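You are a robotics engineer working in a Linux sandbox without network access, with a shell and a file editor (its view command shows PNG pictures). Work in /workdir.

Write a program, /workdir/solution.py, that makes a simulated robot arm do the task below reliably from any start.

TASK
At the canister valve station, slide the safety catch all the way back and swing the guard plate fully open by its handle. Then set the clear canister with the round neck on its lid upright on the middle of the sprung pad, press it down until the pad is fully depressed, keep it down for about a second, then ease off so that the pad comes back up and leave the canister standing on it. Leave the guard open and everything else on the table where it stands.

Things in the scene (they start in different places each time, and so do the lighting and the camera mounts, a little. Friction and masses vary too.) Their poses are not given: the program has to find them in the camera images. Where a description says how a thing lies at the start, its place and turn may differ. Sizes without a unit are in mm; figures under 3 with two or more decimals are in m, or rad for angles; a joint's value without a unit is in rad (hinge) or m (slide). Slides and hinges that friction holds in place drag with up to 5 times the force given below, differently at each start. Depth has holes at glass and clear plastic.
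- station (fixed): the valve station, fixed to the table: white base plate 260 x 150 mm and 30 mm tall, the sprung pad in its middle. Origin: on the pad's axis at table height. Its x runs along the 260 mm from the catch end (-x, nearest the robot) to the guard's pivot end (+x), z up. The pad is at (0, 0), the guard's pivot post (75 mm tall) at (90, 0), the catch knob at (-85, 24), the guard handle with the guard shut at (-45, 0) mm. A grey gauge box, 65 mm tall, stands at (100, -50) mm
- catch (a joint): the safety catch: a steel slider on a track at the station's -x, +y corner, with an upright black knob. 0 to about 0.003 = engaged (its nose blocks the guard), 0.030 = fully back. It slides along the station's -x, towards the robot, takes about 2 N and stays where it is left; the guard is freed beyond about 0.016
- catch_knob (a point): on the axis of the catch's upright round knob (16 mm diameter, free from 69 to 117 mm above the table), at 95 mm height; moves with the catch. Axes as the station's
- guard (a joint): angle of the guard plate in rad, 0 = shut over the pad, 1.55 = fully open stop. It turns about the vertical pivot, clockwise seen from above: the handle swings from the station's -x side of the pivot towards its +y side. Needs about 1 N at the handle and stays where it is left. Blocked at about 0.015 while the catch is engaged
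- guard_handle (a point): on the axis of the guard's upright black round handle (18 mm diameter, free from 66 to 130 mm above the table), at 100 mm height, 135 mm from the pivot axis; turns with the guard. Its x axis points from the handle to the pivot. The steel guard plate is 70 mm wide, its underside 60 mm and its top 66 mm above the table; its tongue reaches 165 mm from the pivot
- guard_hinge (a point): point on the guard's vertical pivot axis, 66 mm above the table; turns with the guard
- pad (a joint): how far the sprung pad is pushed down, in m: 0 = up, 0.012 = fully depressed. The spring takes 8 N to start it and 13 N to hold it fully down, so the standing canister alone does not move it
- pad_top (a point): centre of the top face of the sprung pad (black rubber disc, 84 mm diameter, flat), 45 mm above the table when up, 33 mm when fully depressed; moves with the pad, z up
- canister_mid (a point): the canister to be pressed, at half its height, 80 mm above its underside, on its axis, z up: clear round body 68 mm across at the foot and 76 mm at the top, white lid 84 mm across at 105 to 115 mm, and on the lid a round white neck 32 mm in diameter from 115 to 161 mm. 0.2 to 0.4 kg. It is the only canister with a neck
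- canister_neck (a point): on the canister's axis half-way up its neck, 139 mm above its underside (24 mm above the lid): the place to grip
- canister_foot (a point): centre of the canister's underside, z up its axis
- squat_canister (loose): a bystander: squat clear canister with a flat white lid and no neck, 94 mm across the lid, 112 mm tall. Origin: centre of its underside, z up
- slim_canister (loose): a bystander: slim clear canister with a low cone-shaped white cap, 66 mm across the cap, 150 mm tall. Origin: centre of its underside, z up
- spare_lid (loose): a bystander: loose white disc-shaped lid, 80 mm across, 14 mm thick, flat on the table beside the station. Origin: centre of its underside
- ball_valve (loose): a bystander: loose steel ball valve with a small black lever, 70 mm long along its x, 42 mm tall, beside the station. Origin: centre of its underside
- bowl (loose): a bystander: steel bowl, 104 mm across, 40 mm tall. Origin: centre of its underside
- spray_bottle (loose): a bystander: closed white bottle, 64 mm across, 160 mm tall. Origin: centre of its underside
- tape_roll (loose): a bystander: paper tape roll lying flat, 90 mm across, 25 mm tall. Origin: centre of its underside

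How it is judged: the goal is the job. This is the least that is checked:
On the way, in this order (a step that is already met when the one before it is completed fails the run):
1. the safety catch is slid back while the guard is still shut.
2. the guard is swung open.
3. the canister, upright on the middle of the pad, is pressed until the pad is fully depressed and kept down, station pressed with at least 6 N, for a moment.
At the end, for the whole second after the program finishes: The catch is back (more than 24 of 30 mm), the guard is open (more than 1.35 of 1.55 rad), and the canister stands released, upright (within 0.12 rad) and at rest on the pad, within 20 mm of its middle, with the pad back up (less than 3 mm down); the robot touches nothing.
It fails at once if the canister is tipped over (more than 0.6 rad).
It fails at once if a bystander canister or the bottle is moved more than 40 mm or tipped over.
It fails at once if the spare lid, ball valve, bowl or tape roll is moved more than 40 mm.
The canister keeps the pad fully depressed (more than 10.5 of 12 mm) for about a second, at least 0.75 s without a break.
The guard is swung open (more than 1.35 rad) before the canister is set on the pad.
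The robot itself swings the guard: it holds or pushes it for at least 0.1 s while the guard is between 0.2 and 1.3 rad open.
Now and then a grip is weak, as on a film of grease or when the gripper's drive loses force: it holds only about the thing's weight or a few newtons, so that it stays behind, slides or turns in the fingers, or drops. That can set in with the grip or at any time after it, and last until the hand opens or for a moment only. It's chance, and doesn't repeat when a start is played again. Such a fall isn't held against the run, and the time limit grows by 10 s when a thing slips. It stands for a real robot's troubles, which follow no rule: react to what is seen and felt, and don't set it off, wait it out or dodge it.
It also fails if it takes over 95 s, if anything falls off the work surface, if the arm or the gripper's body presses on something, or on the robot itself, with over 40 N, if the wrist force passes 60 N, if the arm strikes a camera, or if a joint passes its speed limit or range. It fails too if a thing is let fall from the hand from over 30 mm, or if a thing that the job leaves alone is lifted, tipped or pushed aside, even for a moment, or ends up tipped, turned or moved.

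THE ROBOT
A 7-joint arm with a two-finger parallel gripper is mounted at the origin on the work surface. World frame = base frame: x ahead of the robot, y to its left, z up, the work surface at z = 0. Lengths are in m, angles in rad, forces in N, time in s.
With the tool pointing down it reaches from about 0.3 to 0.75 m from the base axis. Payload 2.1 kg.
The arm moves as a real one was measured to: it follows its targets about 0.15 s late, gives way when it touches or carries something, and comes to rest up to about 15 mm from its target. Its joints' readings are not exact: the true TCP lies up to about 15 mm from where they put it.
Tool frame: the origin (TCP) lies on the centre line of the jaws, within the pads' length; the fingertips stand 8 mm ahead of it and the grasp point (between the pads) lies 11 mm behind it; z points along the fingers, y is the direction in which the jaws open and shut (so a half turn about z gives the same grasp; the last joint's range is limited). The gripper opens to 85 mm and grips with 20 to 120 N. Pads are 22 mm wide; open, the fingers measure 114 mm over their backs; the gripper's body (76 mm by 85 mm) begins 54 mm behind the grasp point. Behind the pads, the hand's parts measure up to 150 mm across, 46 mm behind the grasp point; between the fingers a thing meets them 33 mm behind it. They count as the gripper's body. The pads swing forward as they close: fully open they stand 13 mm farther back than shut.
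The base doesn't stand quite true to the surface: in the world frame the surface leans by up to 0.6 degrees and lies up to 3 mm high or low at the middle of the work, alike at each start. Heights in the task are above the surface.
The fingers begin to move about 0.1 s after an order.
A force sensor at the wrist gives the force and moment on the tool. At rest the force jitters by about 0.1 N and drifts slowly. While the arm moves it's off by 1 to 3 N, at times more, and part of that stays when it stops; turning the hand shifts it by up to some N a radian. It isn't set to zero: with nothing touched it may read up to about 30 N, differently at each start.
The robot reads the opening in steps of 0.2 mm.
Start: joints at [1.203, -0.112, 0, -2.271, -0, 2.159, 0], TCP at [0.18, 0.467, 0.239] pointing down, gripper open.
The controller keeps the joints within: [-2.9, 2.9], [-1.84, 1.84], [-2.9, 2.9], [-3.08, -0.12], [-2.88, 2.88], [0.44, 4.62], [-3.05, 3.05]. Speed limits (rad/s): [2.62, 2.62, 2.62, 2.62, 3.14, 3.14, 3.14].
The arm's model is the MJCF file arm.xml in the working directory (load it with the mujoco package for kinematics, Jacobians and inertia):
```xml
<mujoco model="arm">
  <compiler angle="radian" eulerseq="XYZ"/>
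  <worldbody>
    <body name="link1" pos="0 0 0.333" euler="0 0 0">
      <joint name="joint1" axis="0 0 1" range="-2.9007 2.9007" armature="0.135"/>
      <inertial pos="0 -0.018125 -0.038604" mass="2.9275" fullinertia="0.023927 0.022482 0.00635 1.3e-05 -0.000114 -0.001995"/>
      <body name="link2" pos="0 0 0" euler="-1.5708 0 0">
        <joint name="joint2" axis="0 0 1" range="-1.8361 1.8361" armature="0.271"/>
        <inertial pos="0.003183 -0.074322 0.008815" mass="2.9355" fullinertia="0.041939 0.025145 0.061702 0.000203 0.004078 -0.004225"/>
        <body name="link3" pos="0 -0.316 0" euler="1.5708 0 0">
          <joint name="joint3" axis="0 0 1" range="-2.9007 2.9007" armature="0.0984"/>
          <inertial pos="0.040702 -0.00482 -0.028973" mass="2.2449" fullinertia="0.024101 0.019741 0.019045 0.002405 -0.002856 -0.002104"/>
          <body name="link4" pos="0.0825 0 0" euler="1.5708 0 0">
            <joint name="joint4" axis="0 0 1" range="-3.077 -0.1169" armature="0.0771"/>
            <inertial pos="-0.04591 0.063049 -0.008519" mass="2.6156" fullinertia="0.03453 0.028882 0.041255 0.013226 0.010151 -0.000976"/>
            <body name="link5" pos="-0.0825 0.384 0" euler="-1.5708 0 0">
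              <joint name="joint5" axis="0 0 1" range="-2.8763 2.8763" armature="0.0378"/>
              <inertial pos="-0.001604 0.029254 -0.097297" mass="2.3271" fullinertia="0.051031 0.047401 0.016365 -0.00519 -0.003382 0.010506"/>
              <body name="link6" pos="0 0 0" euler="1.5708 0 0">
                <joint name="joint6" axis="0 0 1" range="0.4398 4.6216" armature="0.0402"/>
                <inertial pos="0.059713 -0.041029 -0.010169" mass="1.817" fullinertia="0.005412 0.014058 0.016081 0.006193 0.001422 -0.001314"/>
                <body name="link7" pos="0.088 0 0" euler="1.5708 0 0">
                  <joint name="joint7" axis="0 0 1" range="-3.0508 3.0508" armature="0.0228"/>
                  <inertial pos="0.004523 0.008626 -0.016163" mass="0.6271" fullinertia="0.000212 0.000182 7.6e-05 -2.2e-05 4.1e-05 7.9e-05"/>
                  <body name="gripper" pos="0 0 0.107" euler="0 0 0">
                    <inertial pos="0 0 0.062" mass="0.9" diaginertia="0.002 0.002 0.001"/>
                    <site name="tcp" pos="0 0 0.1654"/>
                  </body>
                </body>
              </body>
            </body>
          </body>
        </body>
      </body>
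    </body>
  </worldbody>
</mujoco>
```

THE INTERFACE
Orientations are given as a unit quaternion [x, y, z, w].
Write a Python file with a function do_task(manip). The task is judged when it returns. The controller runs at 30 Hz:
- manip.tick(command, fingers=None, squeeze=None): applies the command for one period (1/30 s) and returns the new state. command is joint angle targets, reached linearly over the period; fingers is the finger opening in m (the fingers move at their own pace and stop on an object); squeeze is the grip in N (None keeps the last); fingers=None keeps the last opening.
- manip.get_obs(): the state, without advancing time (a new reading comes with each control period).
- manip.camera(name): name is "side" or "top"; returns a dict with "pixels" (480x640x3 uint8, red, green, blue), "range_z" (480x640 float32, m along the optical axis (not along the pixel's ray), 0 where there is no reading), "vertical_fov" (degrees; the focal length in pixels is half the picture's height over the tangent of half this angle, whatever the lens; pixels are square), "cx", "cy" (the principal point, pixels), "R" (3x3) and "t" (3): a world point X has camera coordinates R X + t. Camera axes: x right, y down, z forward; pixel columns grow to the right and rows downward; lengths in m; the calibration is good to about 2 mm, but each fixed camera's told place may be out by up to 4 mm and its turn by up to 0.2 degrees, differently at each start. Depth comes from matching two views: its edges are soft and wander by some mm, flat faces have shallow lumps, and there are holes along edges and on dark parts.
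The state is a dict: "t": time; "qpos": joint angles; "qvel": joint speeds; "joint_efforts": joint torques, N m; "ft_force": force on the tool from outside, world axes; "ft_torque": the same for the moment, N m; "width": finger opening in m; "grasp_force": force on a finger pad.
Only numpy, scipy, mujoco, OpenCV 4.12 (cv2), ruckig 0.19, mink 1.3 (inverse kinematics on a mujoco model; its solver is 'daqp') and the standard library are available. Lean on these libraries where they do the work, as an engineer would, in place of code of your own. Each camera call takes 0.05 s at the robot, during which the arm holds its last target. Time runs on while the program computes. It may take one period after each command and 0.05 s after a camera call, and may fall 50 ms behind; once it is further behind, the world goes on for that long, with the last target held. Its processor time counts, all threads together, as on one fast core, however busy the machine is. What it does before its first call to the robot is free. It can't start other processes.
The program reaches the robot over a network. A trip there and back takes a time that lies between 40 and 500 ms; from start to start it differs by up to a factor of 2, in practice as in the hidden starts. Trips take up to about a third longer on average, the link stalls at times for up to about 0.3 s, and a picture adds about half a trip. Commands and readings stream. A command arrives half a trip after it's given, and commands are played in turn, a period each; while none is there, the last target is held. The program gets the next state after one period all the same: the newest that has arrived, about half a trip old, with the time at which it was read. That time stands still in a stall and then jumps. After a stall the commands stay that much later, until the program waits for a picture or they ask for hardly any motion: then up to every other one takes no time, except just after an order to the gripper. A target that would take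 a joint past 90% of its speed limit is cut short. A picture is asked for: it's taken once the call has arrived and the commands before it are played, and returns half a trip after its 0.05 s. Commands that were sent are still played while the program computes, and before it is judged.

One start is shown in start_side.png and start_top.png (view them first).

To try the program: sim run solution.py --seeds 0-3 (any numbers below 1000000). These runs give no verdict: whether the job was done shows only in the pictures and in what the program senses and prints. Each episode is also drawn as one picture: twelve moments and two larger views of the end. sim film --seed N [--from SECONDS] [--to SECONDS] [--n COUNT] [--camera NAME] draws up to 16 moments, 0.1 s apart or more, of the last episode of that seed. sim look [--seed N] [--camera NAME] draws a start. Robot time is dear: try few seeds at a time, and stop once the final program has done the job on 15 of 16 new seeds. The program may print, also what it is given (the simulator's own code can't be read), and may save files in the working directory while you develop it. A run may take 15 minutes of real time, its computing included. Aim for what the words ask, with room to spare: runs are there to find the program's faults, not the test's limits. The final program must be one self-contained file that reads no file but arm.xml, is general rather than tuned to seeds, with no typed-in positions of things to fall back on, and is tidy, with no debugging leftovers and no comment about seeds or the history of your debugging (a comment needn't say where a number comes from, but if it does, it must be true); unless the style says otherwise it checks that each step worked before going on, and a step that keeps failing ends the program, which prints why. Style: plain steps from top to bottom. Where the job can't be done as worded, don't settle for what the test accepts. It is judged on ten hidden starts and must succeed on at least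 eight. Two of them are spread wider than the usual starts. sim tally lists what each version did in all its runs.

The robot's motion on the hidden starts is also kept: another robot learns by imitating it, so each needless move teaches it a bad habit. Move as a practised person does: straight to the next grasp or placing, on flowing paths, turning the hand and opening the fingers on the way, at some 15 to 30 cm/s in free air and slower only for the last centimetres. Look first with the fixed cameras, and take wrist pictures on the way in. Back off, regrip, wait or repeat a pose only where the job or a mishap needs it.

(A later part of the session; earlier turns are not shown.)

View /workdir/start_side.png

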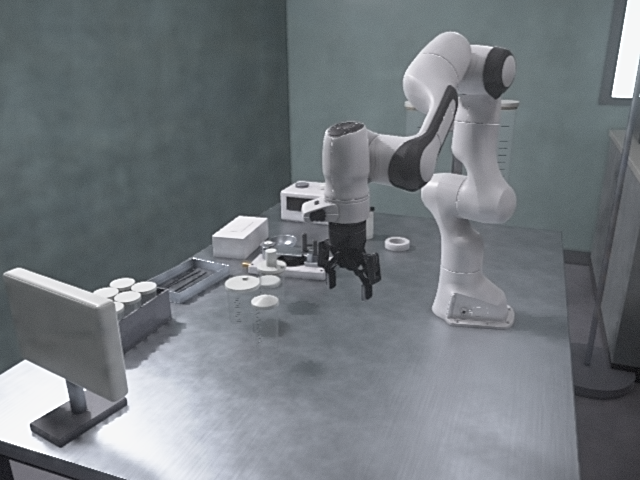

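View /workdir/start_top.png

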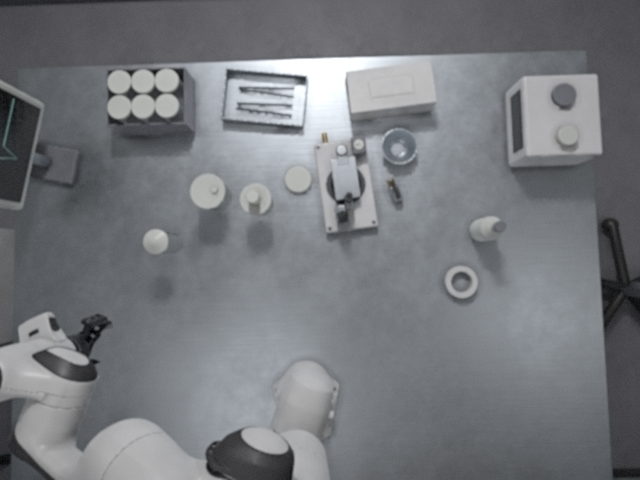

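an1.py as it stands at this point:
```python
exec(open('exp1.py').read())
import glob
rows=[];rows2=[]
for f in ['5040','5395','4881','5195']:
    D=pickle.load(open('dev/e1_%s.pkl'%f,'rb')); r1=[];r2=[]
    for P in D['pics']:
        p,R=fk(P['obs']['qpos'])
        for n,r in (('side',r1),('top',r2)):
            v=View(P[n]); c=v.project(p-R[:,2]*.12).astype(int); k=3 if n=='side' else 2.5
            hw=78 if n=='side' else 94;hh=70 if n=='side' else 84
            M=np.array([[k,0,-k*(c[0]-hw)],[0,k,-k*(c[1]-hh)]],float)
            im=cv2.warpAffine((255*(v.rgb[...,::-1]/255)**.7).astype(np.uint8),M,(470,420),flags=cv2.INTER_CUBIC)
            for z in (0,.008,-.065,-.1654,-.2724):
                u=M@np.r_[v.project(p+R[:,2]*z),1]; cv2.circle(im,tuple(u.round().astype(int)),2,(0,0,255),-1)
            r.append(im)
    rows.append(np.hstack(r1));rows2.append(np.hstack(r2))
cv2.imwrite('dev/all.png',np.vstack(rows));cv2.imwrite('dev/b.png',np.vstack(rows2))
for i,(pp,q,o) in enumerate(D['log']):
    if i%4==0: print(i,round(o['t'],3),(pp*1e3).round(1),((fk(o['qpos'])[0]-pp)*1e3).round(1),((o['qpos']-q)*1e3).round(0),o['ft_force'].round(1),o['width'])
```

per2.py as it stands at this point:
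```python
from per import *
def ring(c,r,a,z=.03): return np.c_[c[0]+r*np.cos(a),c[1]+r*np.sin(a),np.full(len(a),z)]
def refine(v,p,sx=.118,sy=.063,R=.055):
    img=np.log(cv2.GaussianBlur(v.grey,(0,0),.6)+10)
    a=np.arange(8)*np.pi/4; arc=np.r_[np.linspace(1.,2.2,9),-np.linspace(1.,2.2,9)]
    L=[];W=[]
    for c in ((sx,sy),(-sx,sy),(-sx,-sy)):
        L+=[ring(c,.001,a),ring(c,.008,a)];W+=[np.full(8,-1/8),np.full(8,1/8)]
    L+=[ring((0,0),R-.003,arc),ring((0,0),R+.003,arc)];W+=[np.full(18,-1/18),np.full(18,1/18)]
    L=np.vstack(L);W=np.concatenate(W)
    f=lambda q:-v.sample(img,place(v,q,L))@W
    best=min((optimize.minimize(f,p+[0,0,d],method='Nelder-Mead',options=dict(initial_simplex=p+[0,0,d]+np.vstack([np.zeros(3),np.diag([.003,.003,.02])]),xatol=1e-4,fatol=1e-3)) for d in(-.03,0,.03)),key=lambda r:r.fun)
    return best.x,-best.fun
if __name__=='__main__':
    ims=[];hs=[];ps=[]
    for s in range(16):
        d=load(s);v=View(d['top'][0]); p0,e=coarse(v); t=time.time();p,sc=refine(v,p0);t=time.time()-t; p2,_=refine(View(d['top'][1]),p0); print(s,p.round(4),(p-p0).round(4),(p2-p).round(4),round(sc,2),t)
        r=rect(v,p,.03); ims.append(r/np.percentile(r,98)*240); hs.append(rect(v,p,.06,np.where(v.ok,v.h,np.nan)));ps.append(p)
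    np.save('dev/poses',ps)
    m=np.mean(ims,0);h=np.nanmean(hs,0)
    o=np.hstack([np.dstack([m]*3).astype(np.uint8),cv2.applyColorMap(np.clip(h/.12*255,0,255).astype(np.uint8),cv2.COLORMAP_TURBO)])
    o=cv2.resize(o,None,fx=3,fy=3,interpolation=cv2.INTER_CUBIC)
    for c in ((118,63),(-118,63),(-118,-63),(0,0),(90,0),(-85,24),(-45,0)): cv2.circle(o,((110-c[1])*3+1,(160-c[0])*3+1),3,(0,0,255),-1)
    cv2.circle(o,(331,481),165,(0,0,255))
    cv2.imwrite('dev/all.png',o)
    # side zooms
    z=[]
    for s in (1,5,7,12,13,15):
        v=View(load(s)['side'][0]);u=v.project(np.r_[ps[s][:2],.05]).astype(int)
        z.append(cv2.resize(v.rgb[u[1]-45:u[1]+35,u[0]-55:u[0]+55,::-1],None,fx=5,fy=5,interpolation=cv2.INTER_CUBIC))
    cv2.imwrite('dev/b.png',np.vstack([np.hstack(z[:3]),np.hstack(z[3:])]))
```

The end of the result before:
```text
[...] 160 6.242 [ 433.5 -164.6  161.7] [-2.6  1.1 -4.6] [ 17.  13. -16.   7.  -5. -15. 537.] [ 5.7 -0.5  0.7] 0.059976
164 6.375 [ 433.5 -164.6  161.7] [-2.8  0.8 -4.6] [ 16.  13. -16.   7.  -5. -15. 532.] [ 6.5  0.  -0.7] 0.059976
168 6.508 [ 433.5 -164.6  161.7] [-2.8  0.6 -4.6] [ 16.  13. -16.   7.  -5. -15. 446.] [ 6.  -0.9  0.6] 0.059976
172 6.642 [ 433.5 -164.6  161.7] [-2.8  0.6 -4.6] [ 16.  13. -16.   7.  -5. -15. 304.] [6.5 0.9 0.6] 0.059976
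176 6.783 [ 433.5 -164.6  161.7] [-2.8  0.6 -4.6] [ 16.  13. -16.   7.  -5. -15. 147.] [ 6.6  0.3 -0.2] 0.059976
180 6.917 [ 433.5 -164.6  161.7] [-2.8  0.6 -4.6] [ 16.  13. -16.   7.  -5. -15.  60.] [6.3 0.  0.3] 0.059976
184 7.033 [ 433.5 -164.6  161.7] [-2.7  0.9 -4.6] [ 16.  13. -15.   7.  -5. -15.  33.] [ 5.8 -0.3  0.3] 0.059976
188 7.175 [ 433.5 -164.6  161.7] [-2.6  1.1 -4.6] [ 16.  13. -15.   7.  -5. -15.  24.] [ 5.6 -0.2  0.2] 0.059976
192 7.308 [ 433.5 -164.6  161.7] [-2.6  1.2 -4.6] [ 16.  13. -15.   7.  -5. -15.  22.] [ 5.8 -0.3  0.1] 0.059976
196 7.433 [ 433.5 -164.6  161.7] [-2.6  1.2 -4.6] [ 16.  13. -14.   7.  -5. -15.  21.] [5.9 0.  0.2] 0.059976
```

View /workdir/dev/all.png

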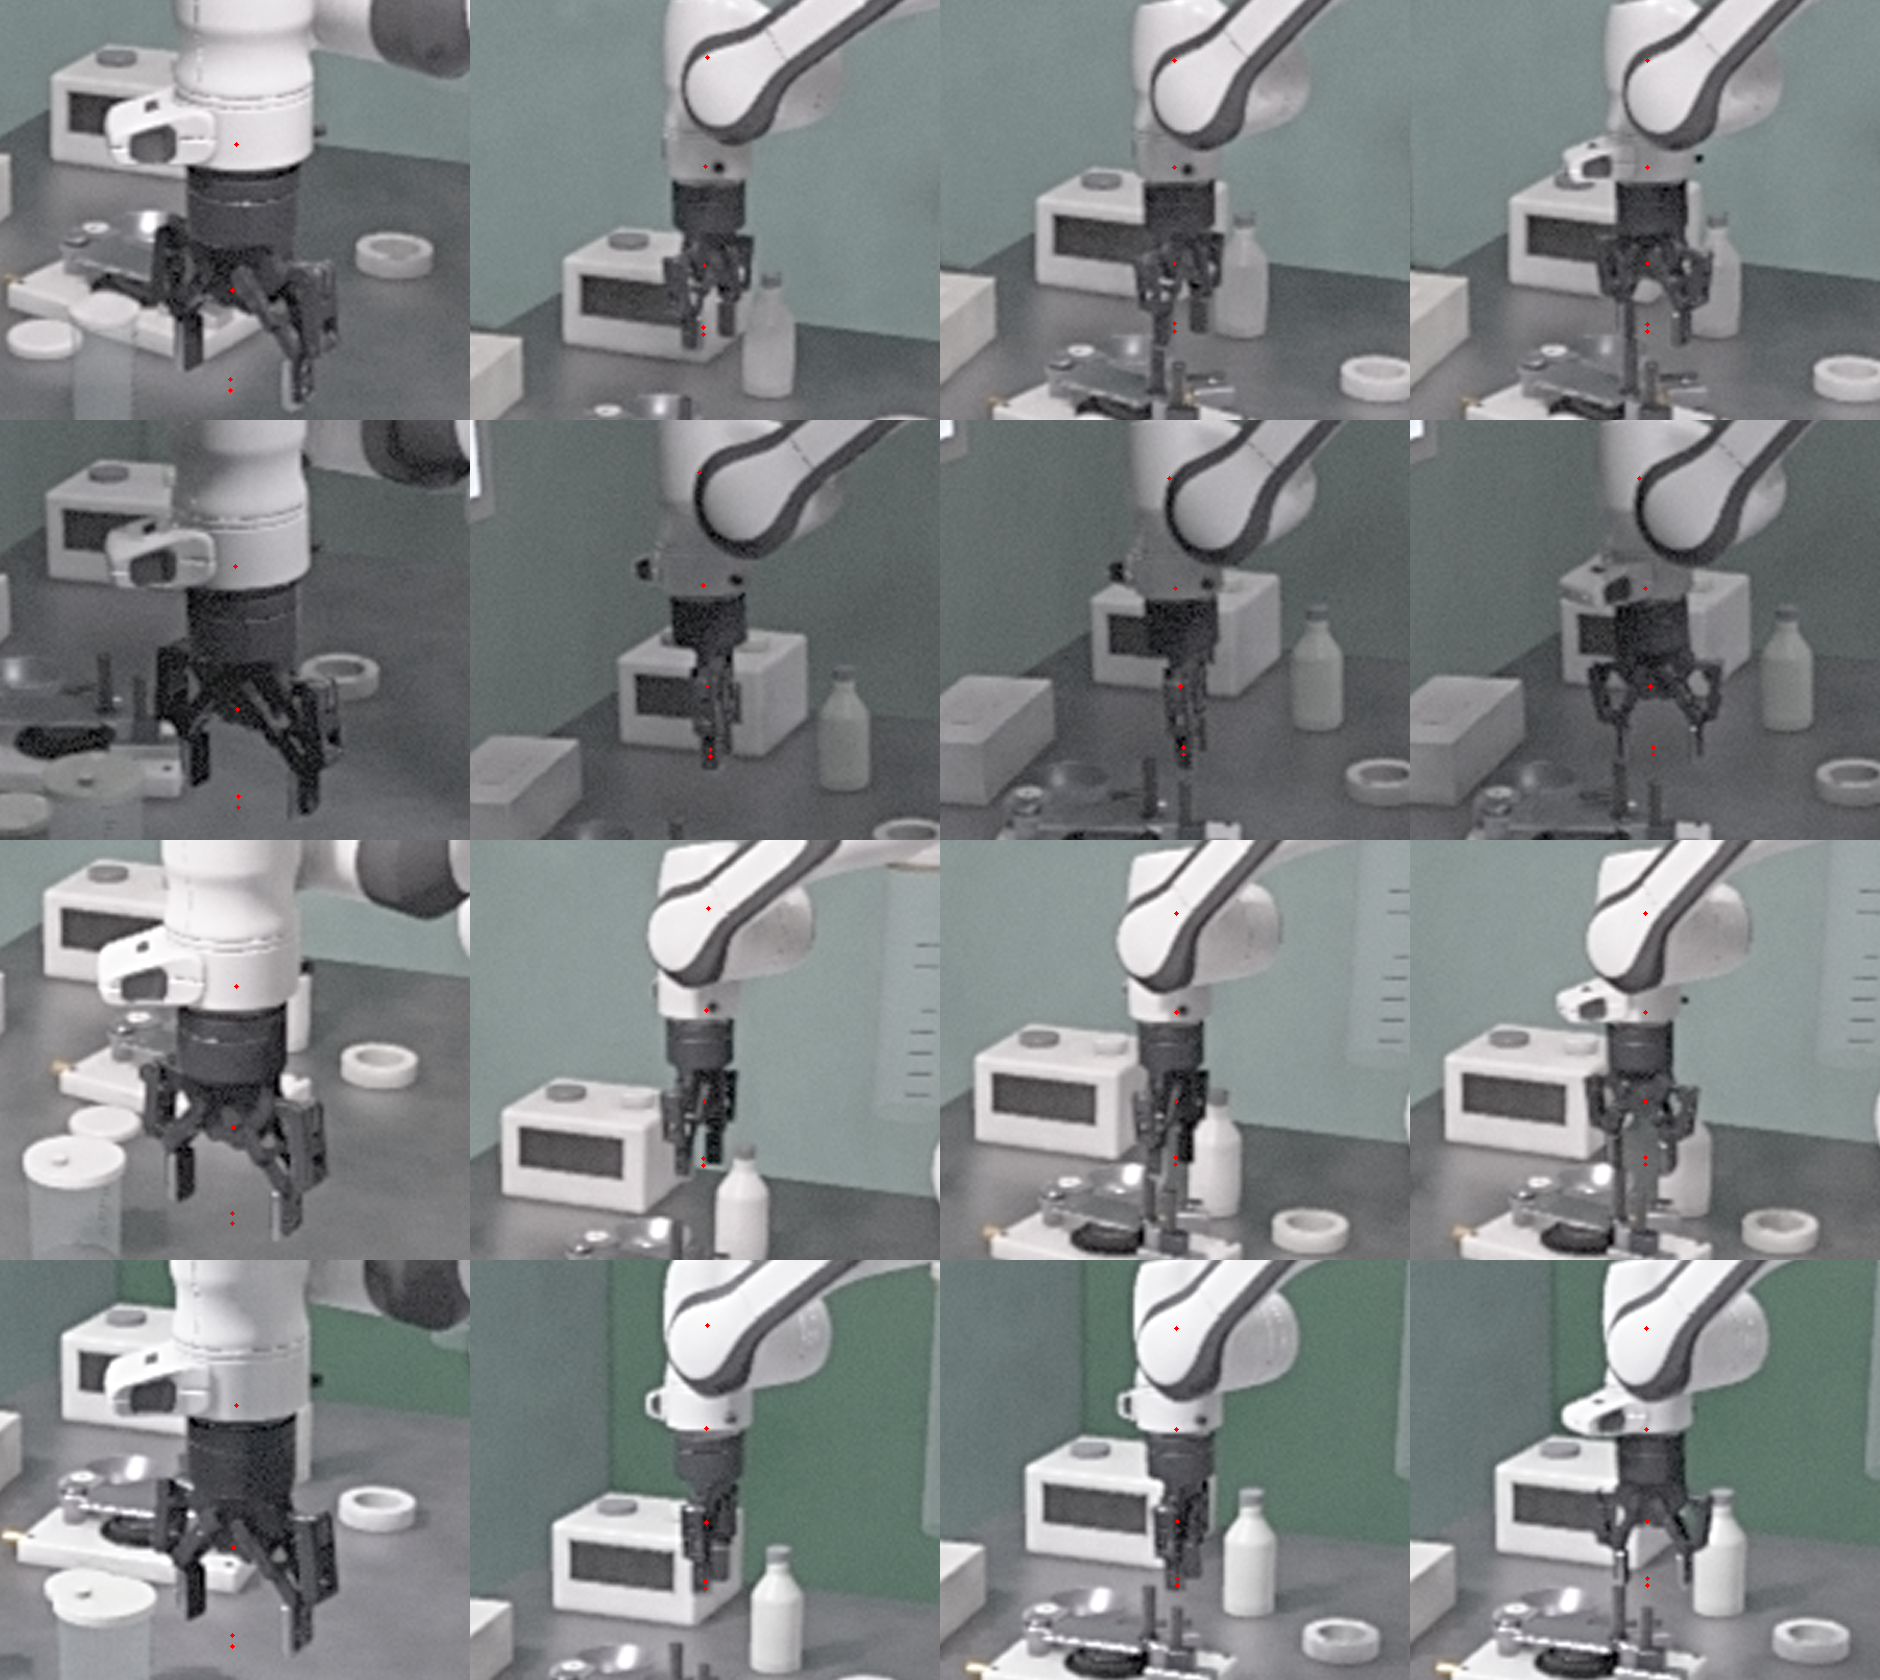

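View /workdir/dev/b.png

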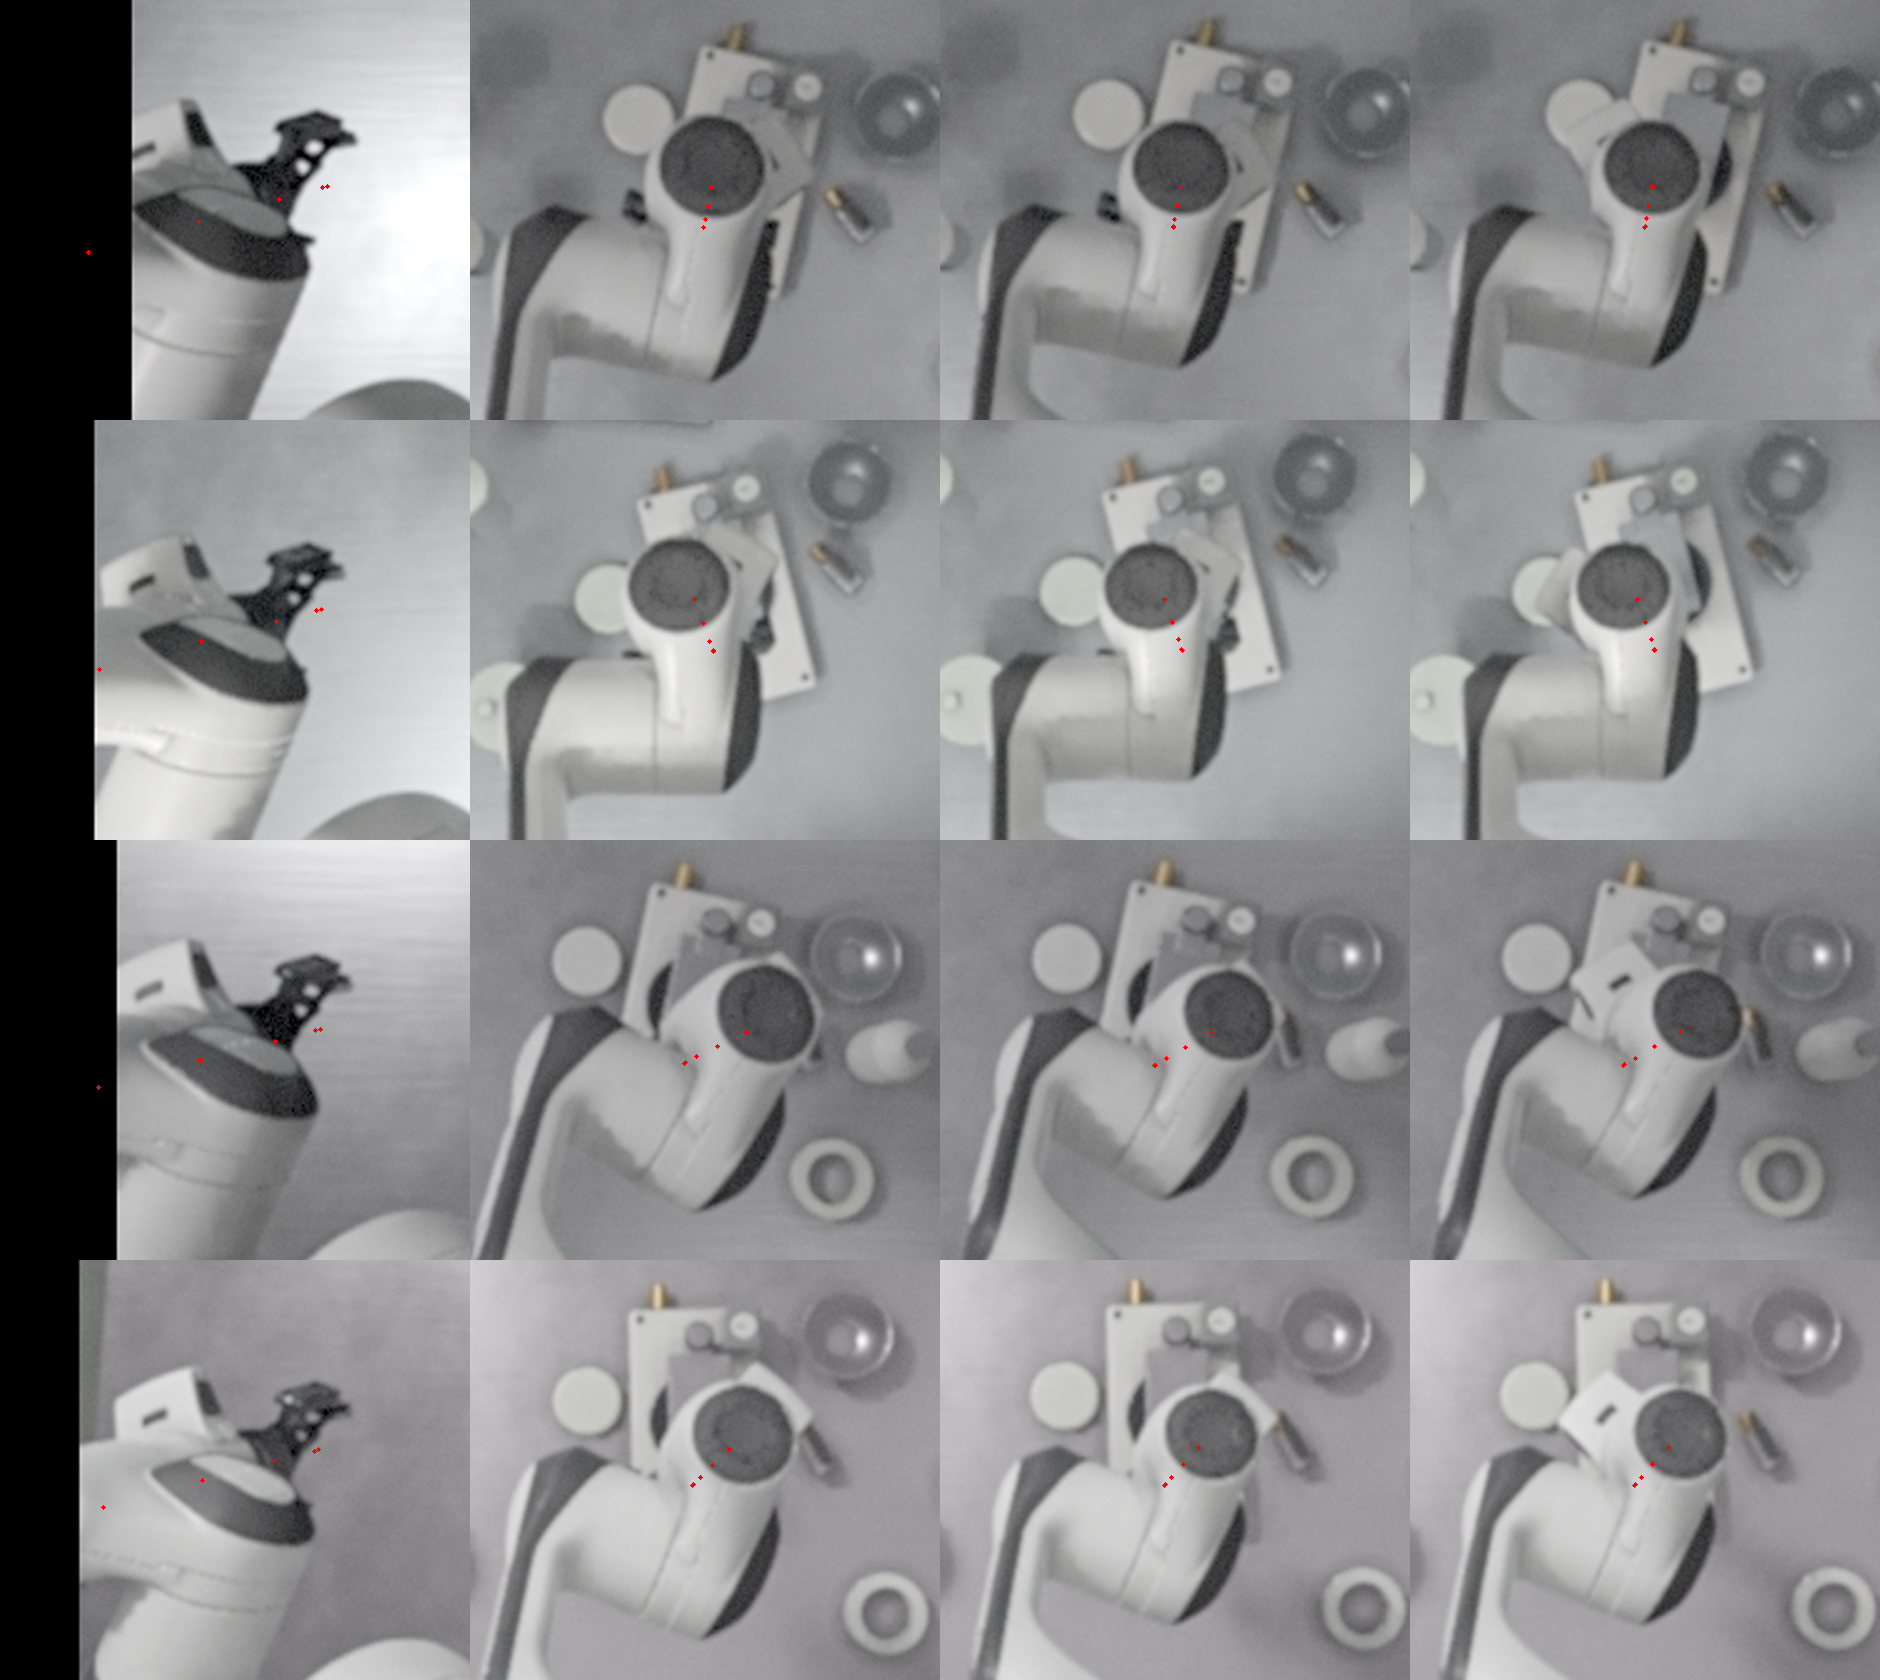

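```bash
cd /workdir; cat > an2.py <<'E'
exec(open('exp1.py').read())
np.set_printoptions(suppress=True,linewidth=160)
def link6(q):
    cfg.update(q);T=cfg.get_transform_frame_to_world('link6','body');return T.translation(),T.rotation().as_matrix()
ims=[]
for f in ['5040','5395','4881','5195']:
    D=pickle.load(open('dev/e1_%s.pkl'%f,'rb'))
    for P in D['pics'][1:]:
        v=View(P['top']); o,R=link6(P['obs']['qpos'])
        L=(v.P-o)@R
        m=v.ok&(np.hypot(L[...,0]-.088,L[...,2])<.022)&(L[...,1]>0)
        Q=L[m]; pl=np.linalg.lstsq(np.c_[Q[:,0]-.088,Q[:,2],np.ones(len(Q))],Q[:,1],rcond=None)[0]
        g=np.arange(-.06,.06,.0005);a,b=np.meshgrid(g,g,indexing='ij')
        X=np.stack([.088+a,.078-.2*a,b],-1)@R.T+o
        im=v.sample(v.grey,X);ims.append(im/np.percentile(im,98)*240)
        # circle
        an=np.arange(48)*np.pi/24
        def sc(x):
            s=0
            for dr,w in((-.002,-1),(.002,1)):
                a=x[0]+(x[2]+dr)*np.cos(an);b=x[1]+(x[3]+dr)*np.sin(an)
                s=s+w*np.log(10+v.sample(v.grey,np.stack([.088+a,.078-.2*a,b],-1)@R.T+o)).mean()
            return -s
        x0=np.array([0,0,.033,.033]);r=optimize.minimize(sc,x0,method='Nelder-Mead',options=dict(initial_simplex=x0+np.vstack([np.zeros(4),np.eye(4)*.003]),xatol=1e-5))
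        print(f,m.sum(),(pl*1e3).round(1),(r.x*1e3).round(1),round(r.fun,2),round(v.scale,4))
cv2.imwrite('dev/all.png',np.vstack([np.hstack(ims[:6]),np.hstack(ims[6:])]).clip(0,255).astype(np.uint8))
# dynamics
d=mujoco.MjData(model)
for f in ['5040','5195']:
  D=pickle.load(open('dev/e1_%s.pkl'%f,'rb'))
  lg=D['log'][:98]; qc=np.array([l[1] for l in lg]);q=np.array([l[2]['qpos'] for l in lg]);qv=np.array([l[2]['qvel'] for l in lg]);t=np.array([l[2]['t'] for l in lg])
  print(np.diff(t).round(3)[:40])
  for j in range(7):
    best=[]
    qa=np.gradient(qv[:,j])*30
    for dl in np.arange(0,6,.25):
        e=np.interp(np.arange(98)-dl,np.arange(98),qc[:,j])-q[:,j]
        A=np.c_[qv[:,j],np.tanh(qv[:,j]/.02),qa];c,res=np.linalg.lstsq(A,e,rcond=None)[:2];best.append((res[0],dl,c.round(4)))
    print(j,min(best,key=lambda b:b[0]),best[8])
for l in D['log'][97],D['log'][139],D['log'][-1]:
    o=l[2];d.qpos[:]=o['qpos'];mujoco.mj_forward(model,d);J=np.zeros((6,7));mujoco.mj_jacSite(model,d,J[:3],J[3:],0)
    e=l[1]-o['qpos'];print((o['joint_efforts']-d.qfrc_bias).round(2),((np.diag([40,30,50,25,35,25,10])+J.T@np.diag([400,400,400,15,15,15])@J)@e).round(2))
E
python an2.py
```

View /workdir/dev/all.png

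```text
5040 590 [-239.1  -23.2   69.2] [ 2.3 -2.5 32.1 32.3] -0.85 1.0032
5040 494 [-220.8  -32.8   69.5] [ 1.4 -2.3 32.2 32.1] -0.8 1.0032
5040 493 [-247.5    3.    69.5] [ 1.3 -2.1 32.1 32.1] -0.79 1.0032
5395 538 [-193.8    5.7   66.3] [-4.8 -4.2 31.5 31.9] -0.77 0.9937
5395 446 [-212.7   31.    66.7] [-5.7 -4.7 31.4 31.9] -0.73 0.9936
5395 442 [-273.4   40.1   65.5] [-5.6 -4.6 31.6 31.9] -0.74 0.9936
4881 536 [-192.9   19.3   69.1] [ 1.2 -5.  32.  32.1] -0.8 1.0034
4881 444 [-246.7    6.7   68.9] [ 0.4 -4.7 31.6 32. ] -0.77 1.0034
4881 446 [-242.5   10.9   68.8] [ 0.1 -4.8 31.6 32.1] -0.74 1.0034
5195 551 [-253.1   -7.    69.8] [-0.2 -0.8 32.2 32.1] -0.71 1.0038
5195 468 [-199.2  -17.6   69.7] [-1.2 -0.5 32.1 31.9] -0.68 1.0038
5195 464 [-217.2   11.3   69.6] [-1.3 -0.6 31.9 32. ] -0.64 1.0037
[0.042 0.025 0.042 0.033 0.025 0.033 0.033 0.008 0.067 0.017 0.033 0.05  0.025 0.042 0.025 0.042 0.025 0.033 0.033 0.042 0.025 0.042 0.025 0.042 0.025 0.042
 0.033 0.033 0.017 0.05  0.033 0.025 0.033 0.033 0.033 0.042 0.025 0.042 0.025 0.033]
0 (np.float64(0.005674482824836538), np.float64(5.75), array([ 0.0586,  0.0114, -0.0025])) (np.float64(0.006496545832378078), np.float64(2.0), array([0.1782, 0.0151, 0.0122]))
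1 (np.float64(0.005674773770473657), np.float64(5.75), array([0.1249, 0.0118, 0.0099])) (np.float64(0.016041201530902632), np.float64(2.0), array([0.2047, 0.0224, 0.0311]))
2 (np.float64(0.030619689977433192), np.float64(5.75), array([-2.2404,  0.0713,  0.0838])) (np.float64(0.0306196915535905), np.float64(2.0), array([-2.2404,  0.0713,  0.0838]))
3 (np.float64(0.0020505300296180043), np.float64(5.75), array([0.1119, 0.0102, 0.0079])) (np.float64(0.006610131093520782), np.float64(2.0), array([0.1959, 0.0202, 0.0277]))
4 (np.float64(0.0009597716058076888), np.float64(0.0), array([-0.1834,  0.0027,  0.0073])) (np.float64(0.0009597936023765584), np.float64(2.0), array([-0.1834,  0.0027,  0.0073]))
5 (np.float64(0.0059432841323109106), np.float64(5.75), array([0.0283, 0.0066, 0.008 ])) (np.float64(0.006788459946700233), np.float64(2.0), array([0.0634, 0.0124, 0.0156]))
6 (np.float64(0.04746272298952795), np.float64(4.5), array([-0.2285,  0.0461, -0.0006])) (np.float64(0.049020208090688216), np.float64(2.0), array([-0.1639,  0.0471,  0.0091]))
[0.033 0.033 0.033 0.033 0.033 0.042 0.025 0.042 0.033 0.033 0.033 0.025 0.033 0.033 0.033 0.042 0.017 0.042 0.033 0.042 0.025 0.033 0.033 0.033 0.033 0.033
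 0.025 0.042 0.033 0.042 0.033 0.025 0.033 0.033 0.042 0.025 0.033 0.033 0.042 0.025]
0 (np.float64(0.007175624473949875), np.float64(4.5), array([ 0.06  ,  0.0133, -0.001 ])) (np.float64(0.007446106384368027), np.float64(2.0), array([0.1407, 0.0155, 0.0072]))
1 (np.float64(0.006649472937137759), np.float64(5.25), array([0.1015, 0.0104, 0.0078])) (np.float64(0.010878187254933403), np.float64(2.0), array([0.177 , 0.0201, 0.024 ]))
2 (np.float64(0.029390023158610102), np.float64(5.75), array([-2.0159,  0.0724,  0.0802])) (np.float64(0.029390025070638225), np.float64(2.0), array([-2.0159,  0.0724,  0.0802]))
3 (np.float64(0.002961504628901883), np.float64(4.5), array([0.1092, 0.0105, 0.0082])) (np.float64(0.003993201427208786), np.float64(2.0), array([0.1673, 0.0181, 0.0204]))
4 (np.float64(0.0015488689373354245), np.float64(0.0), array([-2.0859,  0.0451,  0.0184])) (np.float64(0.001548904479294476), np.float64(2.0), array([-2.0859,  0.0451,  0.0184]))
5 (np.float64(0.00502108799403208), np.float64(2.5), array([0.0488, 0.0089, 0.0098])) (np.float64(0.00506984191191008), np.float64(2.0), array([0.0537, 0.0097, 0.0111]))
6 (np.float64(0.001850772178773118), np.float64(5.75), array([ 0.0101, -0.0051,  0.0002])) (np.float64(0.0019653951956346634), np.float64(2.0), array([ 0.1216, -0.0005,  0.0084]))
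[-0.68 -0.91  0.94  1.4   0.34  0.31  0.07] [-0.82 -0.57  0.81  1.34  0.24  0.43  0.09]
[-0.85 -2.4   0.92  1.01  0.23  0.76  0.05] [-0.75 -1.76  0.87  1.45  0.28  1.15  0.08]
[-0.43 -2.44  0.95  0.94  0.05  0.89 -0.54] [-0.41 -1.76  0.94  1.45  0.04  1.15 -0.45]
```

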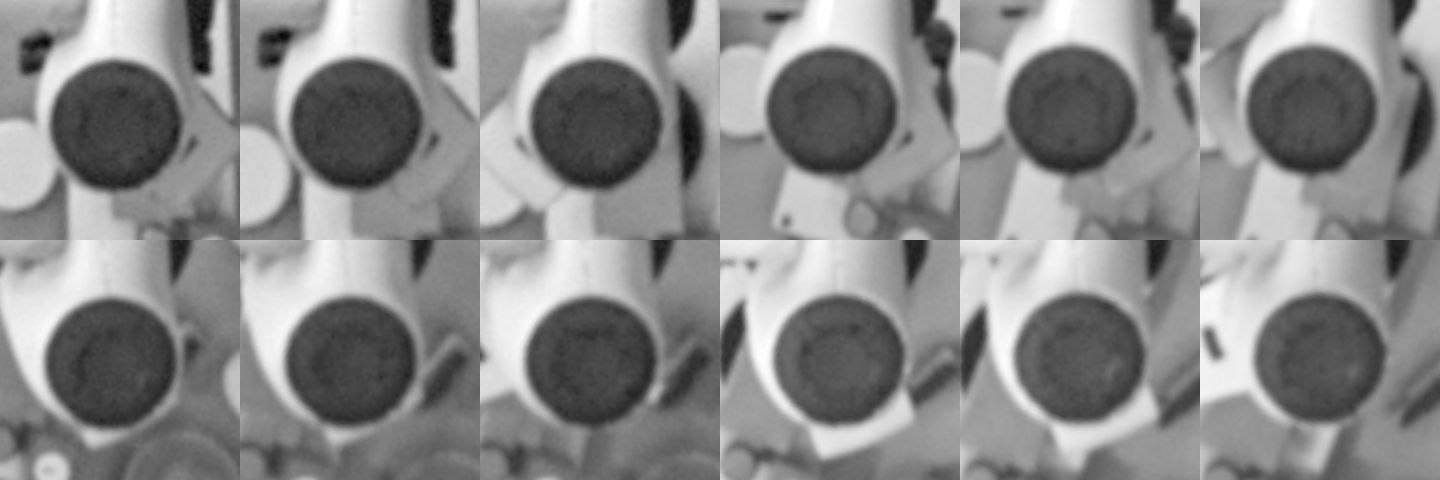

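```bash
cd /workdir; cat > an3.py <<'E'
exec(open('exp1.py').read())
np.set_printoptions(suppress=True,linewidth=160,precision=3)
from scipy.optimize import least_squares
d=mujoco.MjData(model)
Kq=np.array([40,30,50,25,35,25,10.]);Dq=np.array([4,6,5,5,3,2,1.])
def JM(q):
    d.qpos[:]=q;mujoco.mj_kinematics(model,d);mujoco.mj_comPos(model,d);mujoco.mj_makeM(model,d) if hasattr(mujoco,'mj_makeM') else mujoco.mj_crb(model,d)
    J=np.zeros((6,7));mujoco.mj_jacSite(model,d,J[:3],J[3:],0);return J
rows=[]
for f in ['5040','5395','4881','5195']:
  D=pickle.load(open('dev/e1_%s.pkl'%f,'rb'))
  for seg in (D['log'][:98],D['log'][98:139],D['log'][139:]):
    qc=np.array([l[1] for l in seg]);q=np.array([l[2]['qpos'] for l in seg]);qv=np.array([l[2]['qvel'] for l in seg]);t=np.array([l[2]['t'] for l in seg]);ef=np.array([l[2]['joint_efforts'] for l in seg])
    n=len(t);tn=np.arange(n)/30;tn+=np.median(t-tn)
    Js=[];bs=[];Ma=[]
    ok=np.r_[True,np.diff(t)>0]
    from scipy.interpolate import UnivariateSpline
    qa=np.stack([UnivariateSpline(t[ok],qv[ok,j],s=n*1e-5).derivative()(t) for j in range(7)],1)
    for i in range(n):
        d.qpos[:]=q[i];d.qvel[:]=qv[i];mujoco.mj_forward(model,d);J=np.zeros((6,7));mujoco.mj_jacSite(model,d,J[:3],J[3:],0);Js.append(J);bs.append(d.qfrc_bias.copy());r=np.zeros(7);mujoco.mj_mulM(model,d,r,qa[i]);Ma.append(r)
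    rows.append((t,tn,qc,q,qv,ef-np.array(bs),np.array(Js),np.array(Ma)))
def parts(x,k):
    t,tn,qc,q,qv,tau,J,Ma=rows[k]
    e=np.stack([np.interp(t-x[32+k//3],tn,qc[:,j]) for j in range(7)],1)-q
    Jt=lambda w,v:np.einsum('nij,ni->nj',J,np.repeat(w,3)*np.einsum('nij,nj->ni',J,v))
    return e*x[:7]+Jt(x[14:16],e)-qv*x[7:14]-Jt(x[16:18],qv),tau,Ma,qv
def res(x):
    o=[]
    for k in range(len(rows)):
        c,tau,Ma,qv=parts(x,k); mv=abs(qv)>.02
        o+=[(c-tau-x[25:32]).ravel()*.5,((c-Ma-x[18:25]*np.sign(qv))*mv).ravel()]
    return np.concatenate(o+[(x[:18]/x0[:18]-1)*2,(x[18:25]-.6)*.5])
x0=np.r_[Kq,Dq,400,15,37,2,np.ones(7)*.6,np.zeros(7),[.1]*4]
r=least_squares(res,x0);x=r.x
print(x[:7],x[7:14],x[14:18],x[18:25],x[25:32],x[32:],r.fun.std(),sep='\n')
for k in (9,10):
  c,tau,Ma,qv=parts(x,k)
  for i in range(0,len(c),4): print(i,qv[i].round(2),(c-Ma)[i].round(2),(tau-Ma)[i].round(2))
E
python an3.py
```

```text
[26.701 34.148 56.257  0.813 29.049 15.209  2.921]
[6.679 6.535 0.884 2.429 3.249 1.701 0.331]
[189.525   2.154  12.573   0.587]
[0.75  0.545 0.365 0.345 1.761 0.95  0.173]
[ 0.045  0.89  -0.064 -0.338 -0.208 -0.219  0.064]
[0.077 0.076 0.044 0.038]
0.207598268264745
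0 [-0.  0. -0. -0.  0. -0. -0.] [ 0.12 -0.4   0.12  0.37  0.    0.12 -0.  ] [ 0.39 -0.89  0.37  0.62  0.03  0.06  0.03]
4 [ 0.  0. -0. -0.  0. -0.  0.] [-0.16 -0.2  -0.12 -0.02 -0.02  0.04  0.  ] [ 0.15 -0.09  0.18 -0.23  0.09  0.04 -0.05]
8 [ 0.    0.    0.   -0.01 -0.    0.   -0.  ] [-0.62 -0.31 -0.38 -0.35 -0.14 -0.13  0.03] [-0.33 -0.17 -0.28 -0.41  0.01 -0.07  0.01]
12 [-0.03 -0.   -0.   -0.04  0.    0.    0.  ] [-0.53 -2.09 -0.13  0.07 -0.34 -0.27  0.06] [-0.91 -2.35 -0.78 -0.05 -0.07  0.09  0.13]
16 [-0.16 -0.09 -0.02 -0.16  0.    0.    0.  ] [-0.52 -1.05 -0.33 -0.45 -0.55 -0.61  0.05] [-0.92 -2.35 -0.72 -0.37 -0.23 -0.06 -0.02]
20 [-0.29 -0.29 -0.03 -0.34  0.    0.    0.  ] [-0.71 -0.87 -0.52 -0.4  -0.75 -0.87  0.02] [-0.62 -2.38 -0.55 -0.32 -0.22  0.01 -0.02]
24 [-0.42 -0.47 -0.03 -0.5   0.    0.    0.  ] [-0.89 -0.92 -0.6  -0.36 -0.99 -1.1  -0.02] [-0.55 -2.28 -0.45 -0.22 -0.3  -0.22 -0.16]
28 [-0.6  -0.61 -0.04 -0.61  0.    0.    0.  ] [-0.94 -1.09 -0.47 -0.45 -1.31 -1.33 -0.14] [-0.42 -2.09 -0.41 -0.27 -0.48 -0.37 -0.49]
32 [-0.82 -0.68 -0.04 -0.65 -0.    0.   -0.15] [-0.89 -1.22 -0.28 -0.54 -1.59 -1.52 -0.18] [-0.4  -2.16 -0.38 -0.19 -0.72 -0.77 -0.65]
36 [-1.06 -0.67 -0.05 -0.59 -0.02 -0.04 -0.33] [-0.74 -1.19 -0.07 -0.51 -1.7  -1.35 -0.21] [-0.47 -2.03 -0.38  0.   -0.76 -0.94 -0.59]
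40 [-1.28 -0.55 -0.04 -0.44 -0.01 -0.04 -0.49] [-0.52 -0.81  0.08 -0.61 -1.74 -0.93 -0.24] [-0.44 -1.71 -0.36 -0.4  -0.69 -0.95 -0.57]
44 [-1.42 -0.3  -0.01 -0.22 -0.   -0.   -0.59] [-0.19 -1.04  0.1  -0.08 -1.67 -0.13 -0.24] [-0.3  -1.86 -0.24 -0.22 -0.85 -0.59 -0.59]
48 [-1.4  -0.   -0.    0.01  0.    0.02 -0.58] [-0.23  0.13 -0.14  0.71 -1.48  0.81 -0.23] [-0.56 -0.89  0.05  0.6  -0.72  0.29 -0.46]
52 [-1.24  0.2  -0.    0.14  0.    0.13 -0.46] [-0.56  0.35 -0.38  0.82 -1.18  1.33 -0.2 ] [-0.57 -0.18  0.34  1.6  -0.52  0.78 -0.56]
56 [-0.96  0.5   0.    0.38  0.    0.19 -0.28] [-0.96 -0.03 -0.38  0.71 -0.84  1.33 -0.18] [-0.63 -0.04  0.96  1.49 -0.47  0.82 -0.47]
60 [-0.71  0.66  0.01  0.5   0.    0.13 -0.13] [-1.19 -0.13 -0.29  0.69 -0.55  1.22 -0.16] [-0.43 -0.29  1.06  1.44 -0.31  0.9  -0.49]
64 [-0.51  0.64  0.02  0.51  0.    0.06 -0.03] [-1.21  0.24 -0.14  0.59 -0.3   1.01 -0.14] [-0.69 -0.25  1.04  1.31 -0.2   0.78 -0.57]
68 [-0.35  0.51  0.02  0.43 -0.    0.   -0.  ] [-1.09  0.6   0.1   0.5  -0.1   0.81 -0.11] [-0.78 -0.22  1.12  1.4  -0.06  0.85 -0.36]
72 [-0.2   0.31  0.02  0.28  0.   -0.   -0.  ] [-0.9   0.78  0.43  0.49  0.08  0.49 -0.06] [-0.73 -0.17  1.02  1.29  0.07  0.52 -0.28]
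76 [-0.1   0.15  0.02  0.14  0.    0.    0.  ] [-0.76  0.51  0.68  0.63  0.18  0.3  -0.02] [-0.64 -0.36  1.03  1.52  0.21  0.37 -0.07]
80 [-0.02  0.03  0.02  0.04  0.    0.    0.  ] [-0.74  0.21  0.83  0.6   0.19  0.2   0.01] [-0.77 -0.52  0.9   1.51  0.28  0.32 -0.14]
84 [-0.    0.    0.01  0.    0.    0.    0.  ] [-0.59 -0.07  0.97  0.51  0.16  0.17  0.02] [-0.85 -0.81  0.84  1.52  0.25  0.32  0.04]
88 [-0.  0.  0.  0. -0.  0. -0.] [-0.36 -0.2   1.13  0.48  0.16  0.17  0.01] [-0.61 -0.98  1.05  1.47  0.29  0.29 -0.03]
92 [-0. -0. -0.  0. -0.  0.  0.] [-0.53 -0.26  0.97  0.54  0.16  0.18  0.01] [-0.76 -1.04  0.94  1.51  0.17  0.23  0.02]
96 [-0.  0. -0.  0. -0.  0. -0.] [-0.47 -0.07  1.02  0.44  0.16  0.17  0.02] [-0.75 -0.84  1.    1.31  0.25  0.27  0.08]
0 [-0. -0. -0.  0.  0. -0.  0.] [-0.5  -0.73  0.99  0.75  0.16  0.22  0.01] [-0.79 -1.46  0.92  1.7   0.3   0.37  0.11]
4 [-0. -0.  0. -0.  0. -0. -0.] [-0.5   0.36  0.99  0.17  0.16  0.25  0.01] [-0.64 -0.74  0.94  1.28  0.26  0.25  0.05]
8 [ 0.    0.03  0.    0.    0.    0.   -0.  ] [-0.51  0.37  0.99 -0.05  0.17  0.81  0.01] [-0.79 -0.38  0.83  0.01  0.14  0.54  0.12]
12 [-0.    0.16 -0.   -0.1   0.    0.22 -0.  ] [-0.51 -0.57  0.98  0.82  0.18  1.14  0.01] [-0.76 -0.5   0.92 -0.25  0.32  0.88  0.  ]
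16 [-0.    0.29  0.   -0.19  0.    0.44  0.  ] [-0.49 -0.52  1.    0.36  0.16  0.88  0.01] [-0.81 -0.54  0.85 -0.44  0.2   0.99  0.04]
20 [-0.    0.29 -0.   -0.09 -0.    0.35  0.  ] [-0.47  0.61  1.01 -0.73  0.16  0.41  0.01] [-0.72 -0.16  0.84 -0.4   0.22  0.9   0.06]
24 [-0.    0.1   0.    0.    0.    0.11 -0.  ] [-0.47  1.27  1.   -0.39  0.17  0.35  0.01] [-0.74 -0.4   0.9   0.22  0.28  0.89  0.  ]
28 [ 0.   -0.01 -0.    0.    0.    0.02  0.  ] [-0.47 -0.85  1.02  0.68  0.17  0.48  0.01] [-0.65 -2.22  1.01  1.02  0.33  0.82  0.08]
32 [ 0.  0. -0. -0. -0.  0. -0.] [-0.47 -1.07  1.01  0.68  0.18  0.49  0.01] [-0.72 -2.39  0.93  1.12  0.28  0.85  0.09]
36 [ 0. -0. -0. -0. -0.  0.  0.] [-0.47 -0.91  1.01  0.61  0.17  0.48  0.01] [-0.71 -2.2   0.78  0.89  0.22  0.88  0.09]
40 [ 0. -0. -0. -0.  0.  0. -0.] [-0.48 -1.23  1.01  0.84  0.17  0.52  0.01] [-0.68 -2.6   0.93  1.15  0.35  0.85  0.13]
```

```bash
cd /workdir; cat > an4.py <<'E'
exec(open('an3.py').read().split('def res')[0])
def res(x):
    o=[]
    for k in range(len(rows)):
        c,tau,Ma,qv=parts(x,k)
        o+=[(c-tau-x[25:32]).ravel()]
    return np.concatenate(o+[(x[:18]/x0[:18]-1)*W,(x[18:25]-.6)*.5])
x0=np.r_[Kq,Dq,400,15,37,2,np.ones(7)*.6,np.zeros(7),[.1]*4]
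for W in (1000,10,1):
  r=least_squares(res,x0);x=r.x
  print(x[:7],x[7:14],x[14:18],x[25:32],x[32:],r.fun.std(),sep='\n')
T=np.vstack([r[5]-r[7] for r in rows]);V=np.vstack([r[4] for r in rows])
for j in range(7): print(j,np.median(T[V[:,j]>.015,j]).round(2),np.median(T[V[:,j]<-.015,j]).round(2))
E
python an4.py 2>/dev/null
```

```text
[39.981 30.019 49.999 25.001 35.    24.999  9.998]
[4.002 5.997 5.    5.    3.    2.    1.   ]
[400.274  14.989  36.98    2.001]
[-0.174  0.324  0.275  0.274  0.     0.238  0.035]
[0.14  0.134 0.109 0.101]
0.5118715457227075
[29.625 40.441 56.272 18.478 32.927 19.181  8.269]
[5.378 6.299 4.154 5.052 3.031 2.284 1.032]
[350.618  10.913  26.741   1.81 ]
[ 0.067  0.43   0.074  0.086 -0.148  0.04   0.081]
[0.125 0.121 0.093 0.086]
0.35513333576234724
[46.961 46.849 57.988 11.107 20.09  20.107  6.028]
[  7.647   7.564 -13.799   3.448   5.293   3.148   0.65 ]
[311.396   7.774  23.602   1.353]
[-0.17   0.479  0.081 -0.028 -0.178 -0.044  0.062]
[0.123 0.119 0.091 0.083]
0.3072848551882102
0 nan -0.62
1 -0.24 -2.09
2 0.99 -0.45
3 1.45 -0.27
4 nan -0.73
5 0.84 -0.94
6 0.47 -0.49
```

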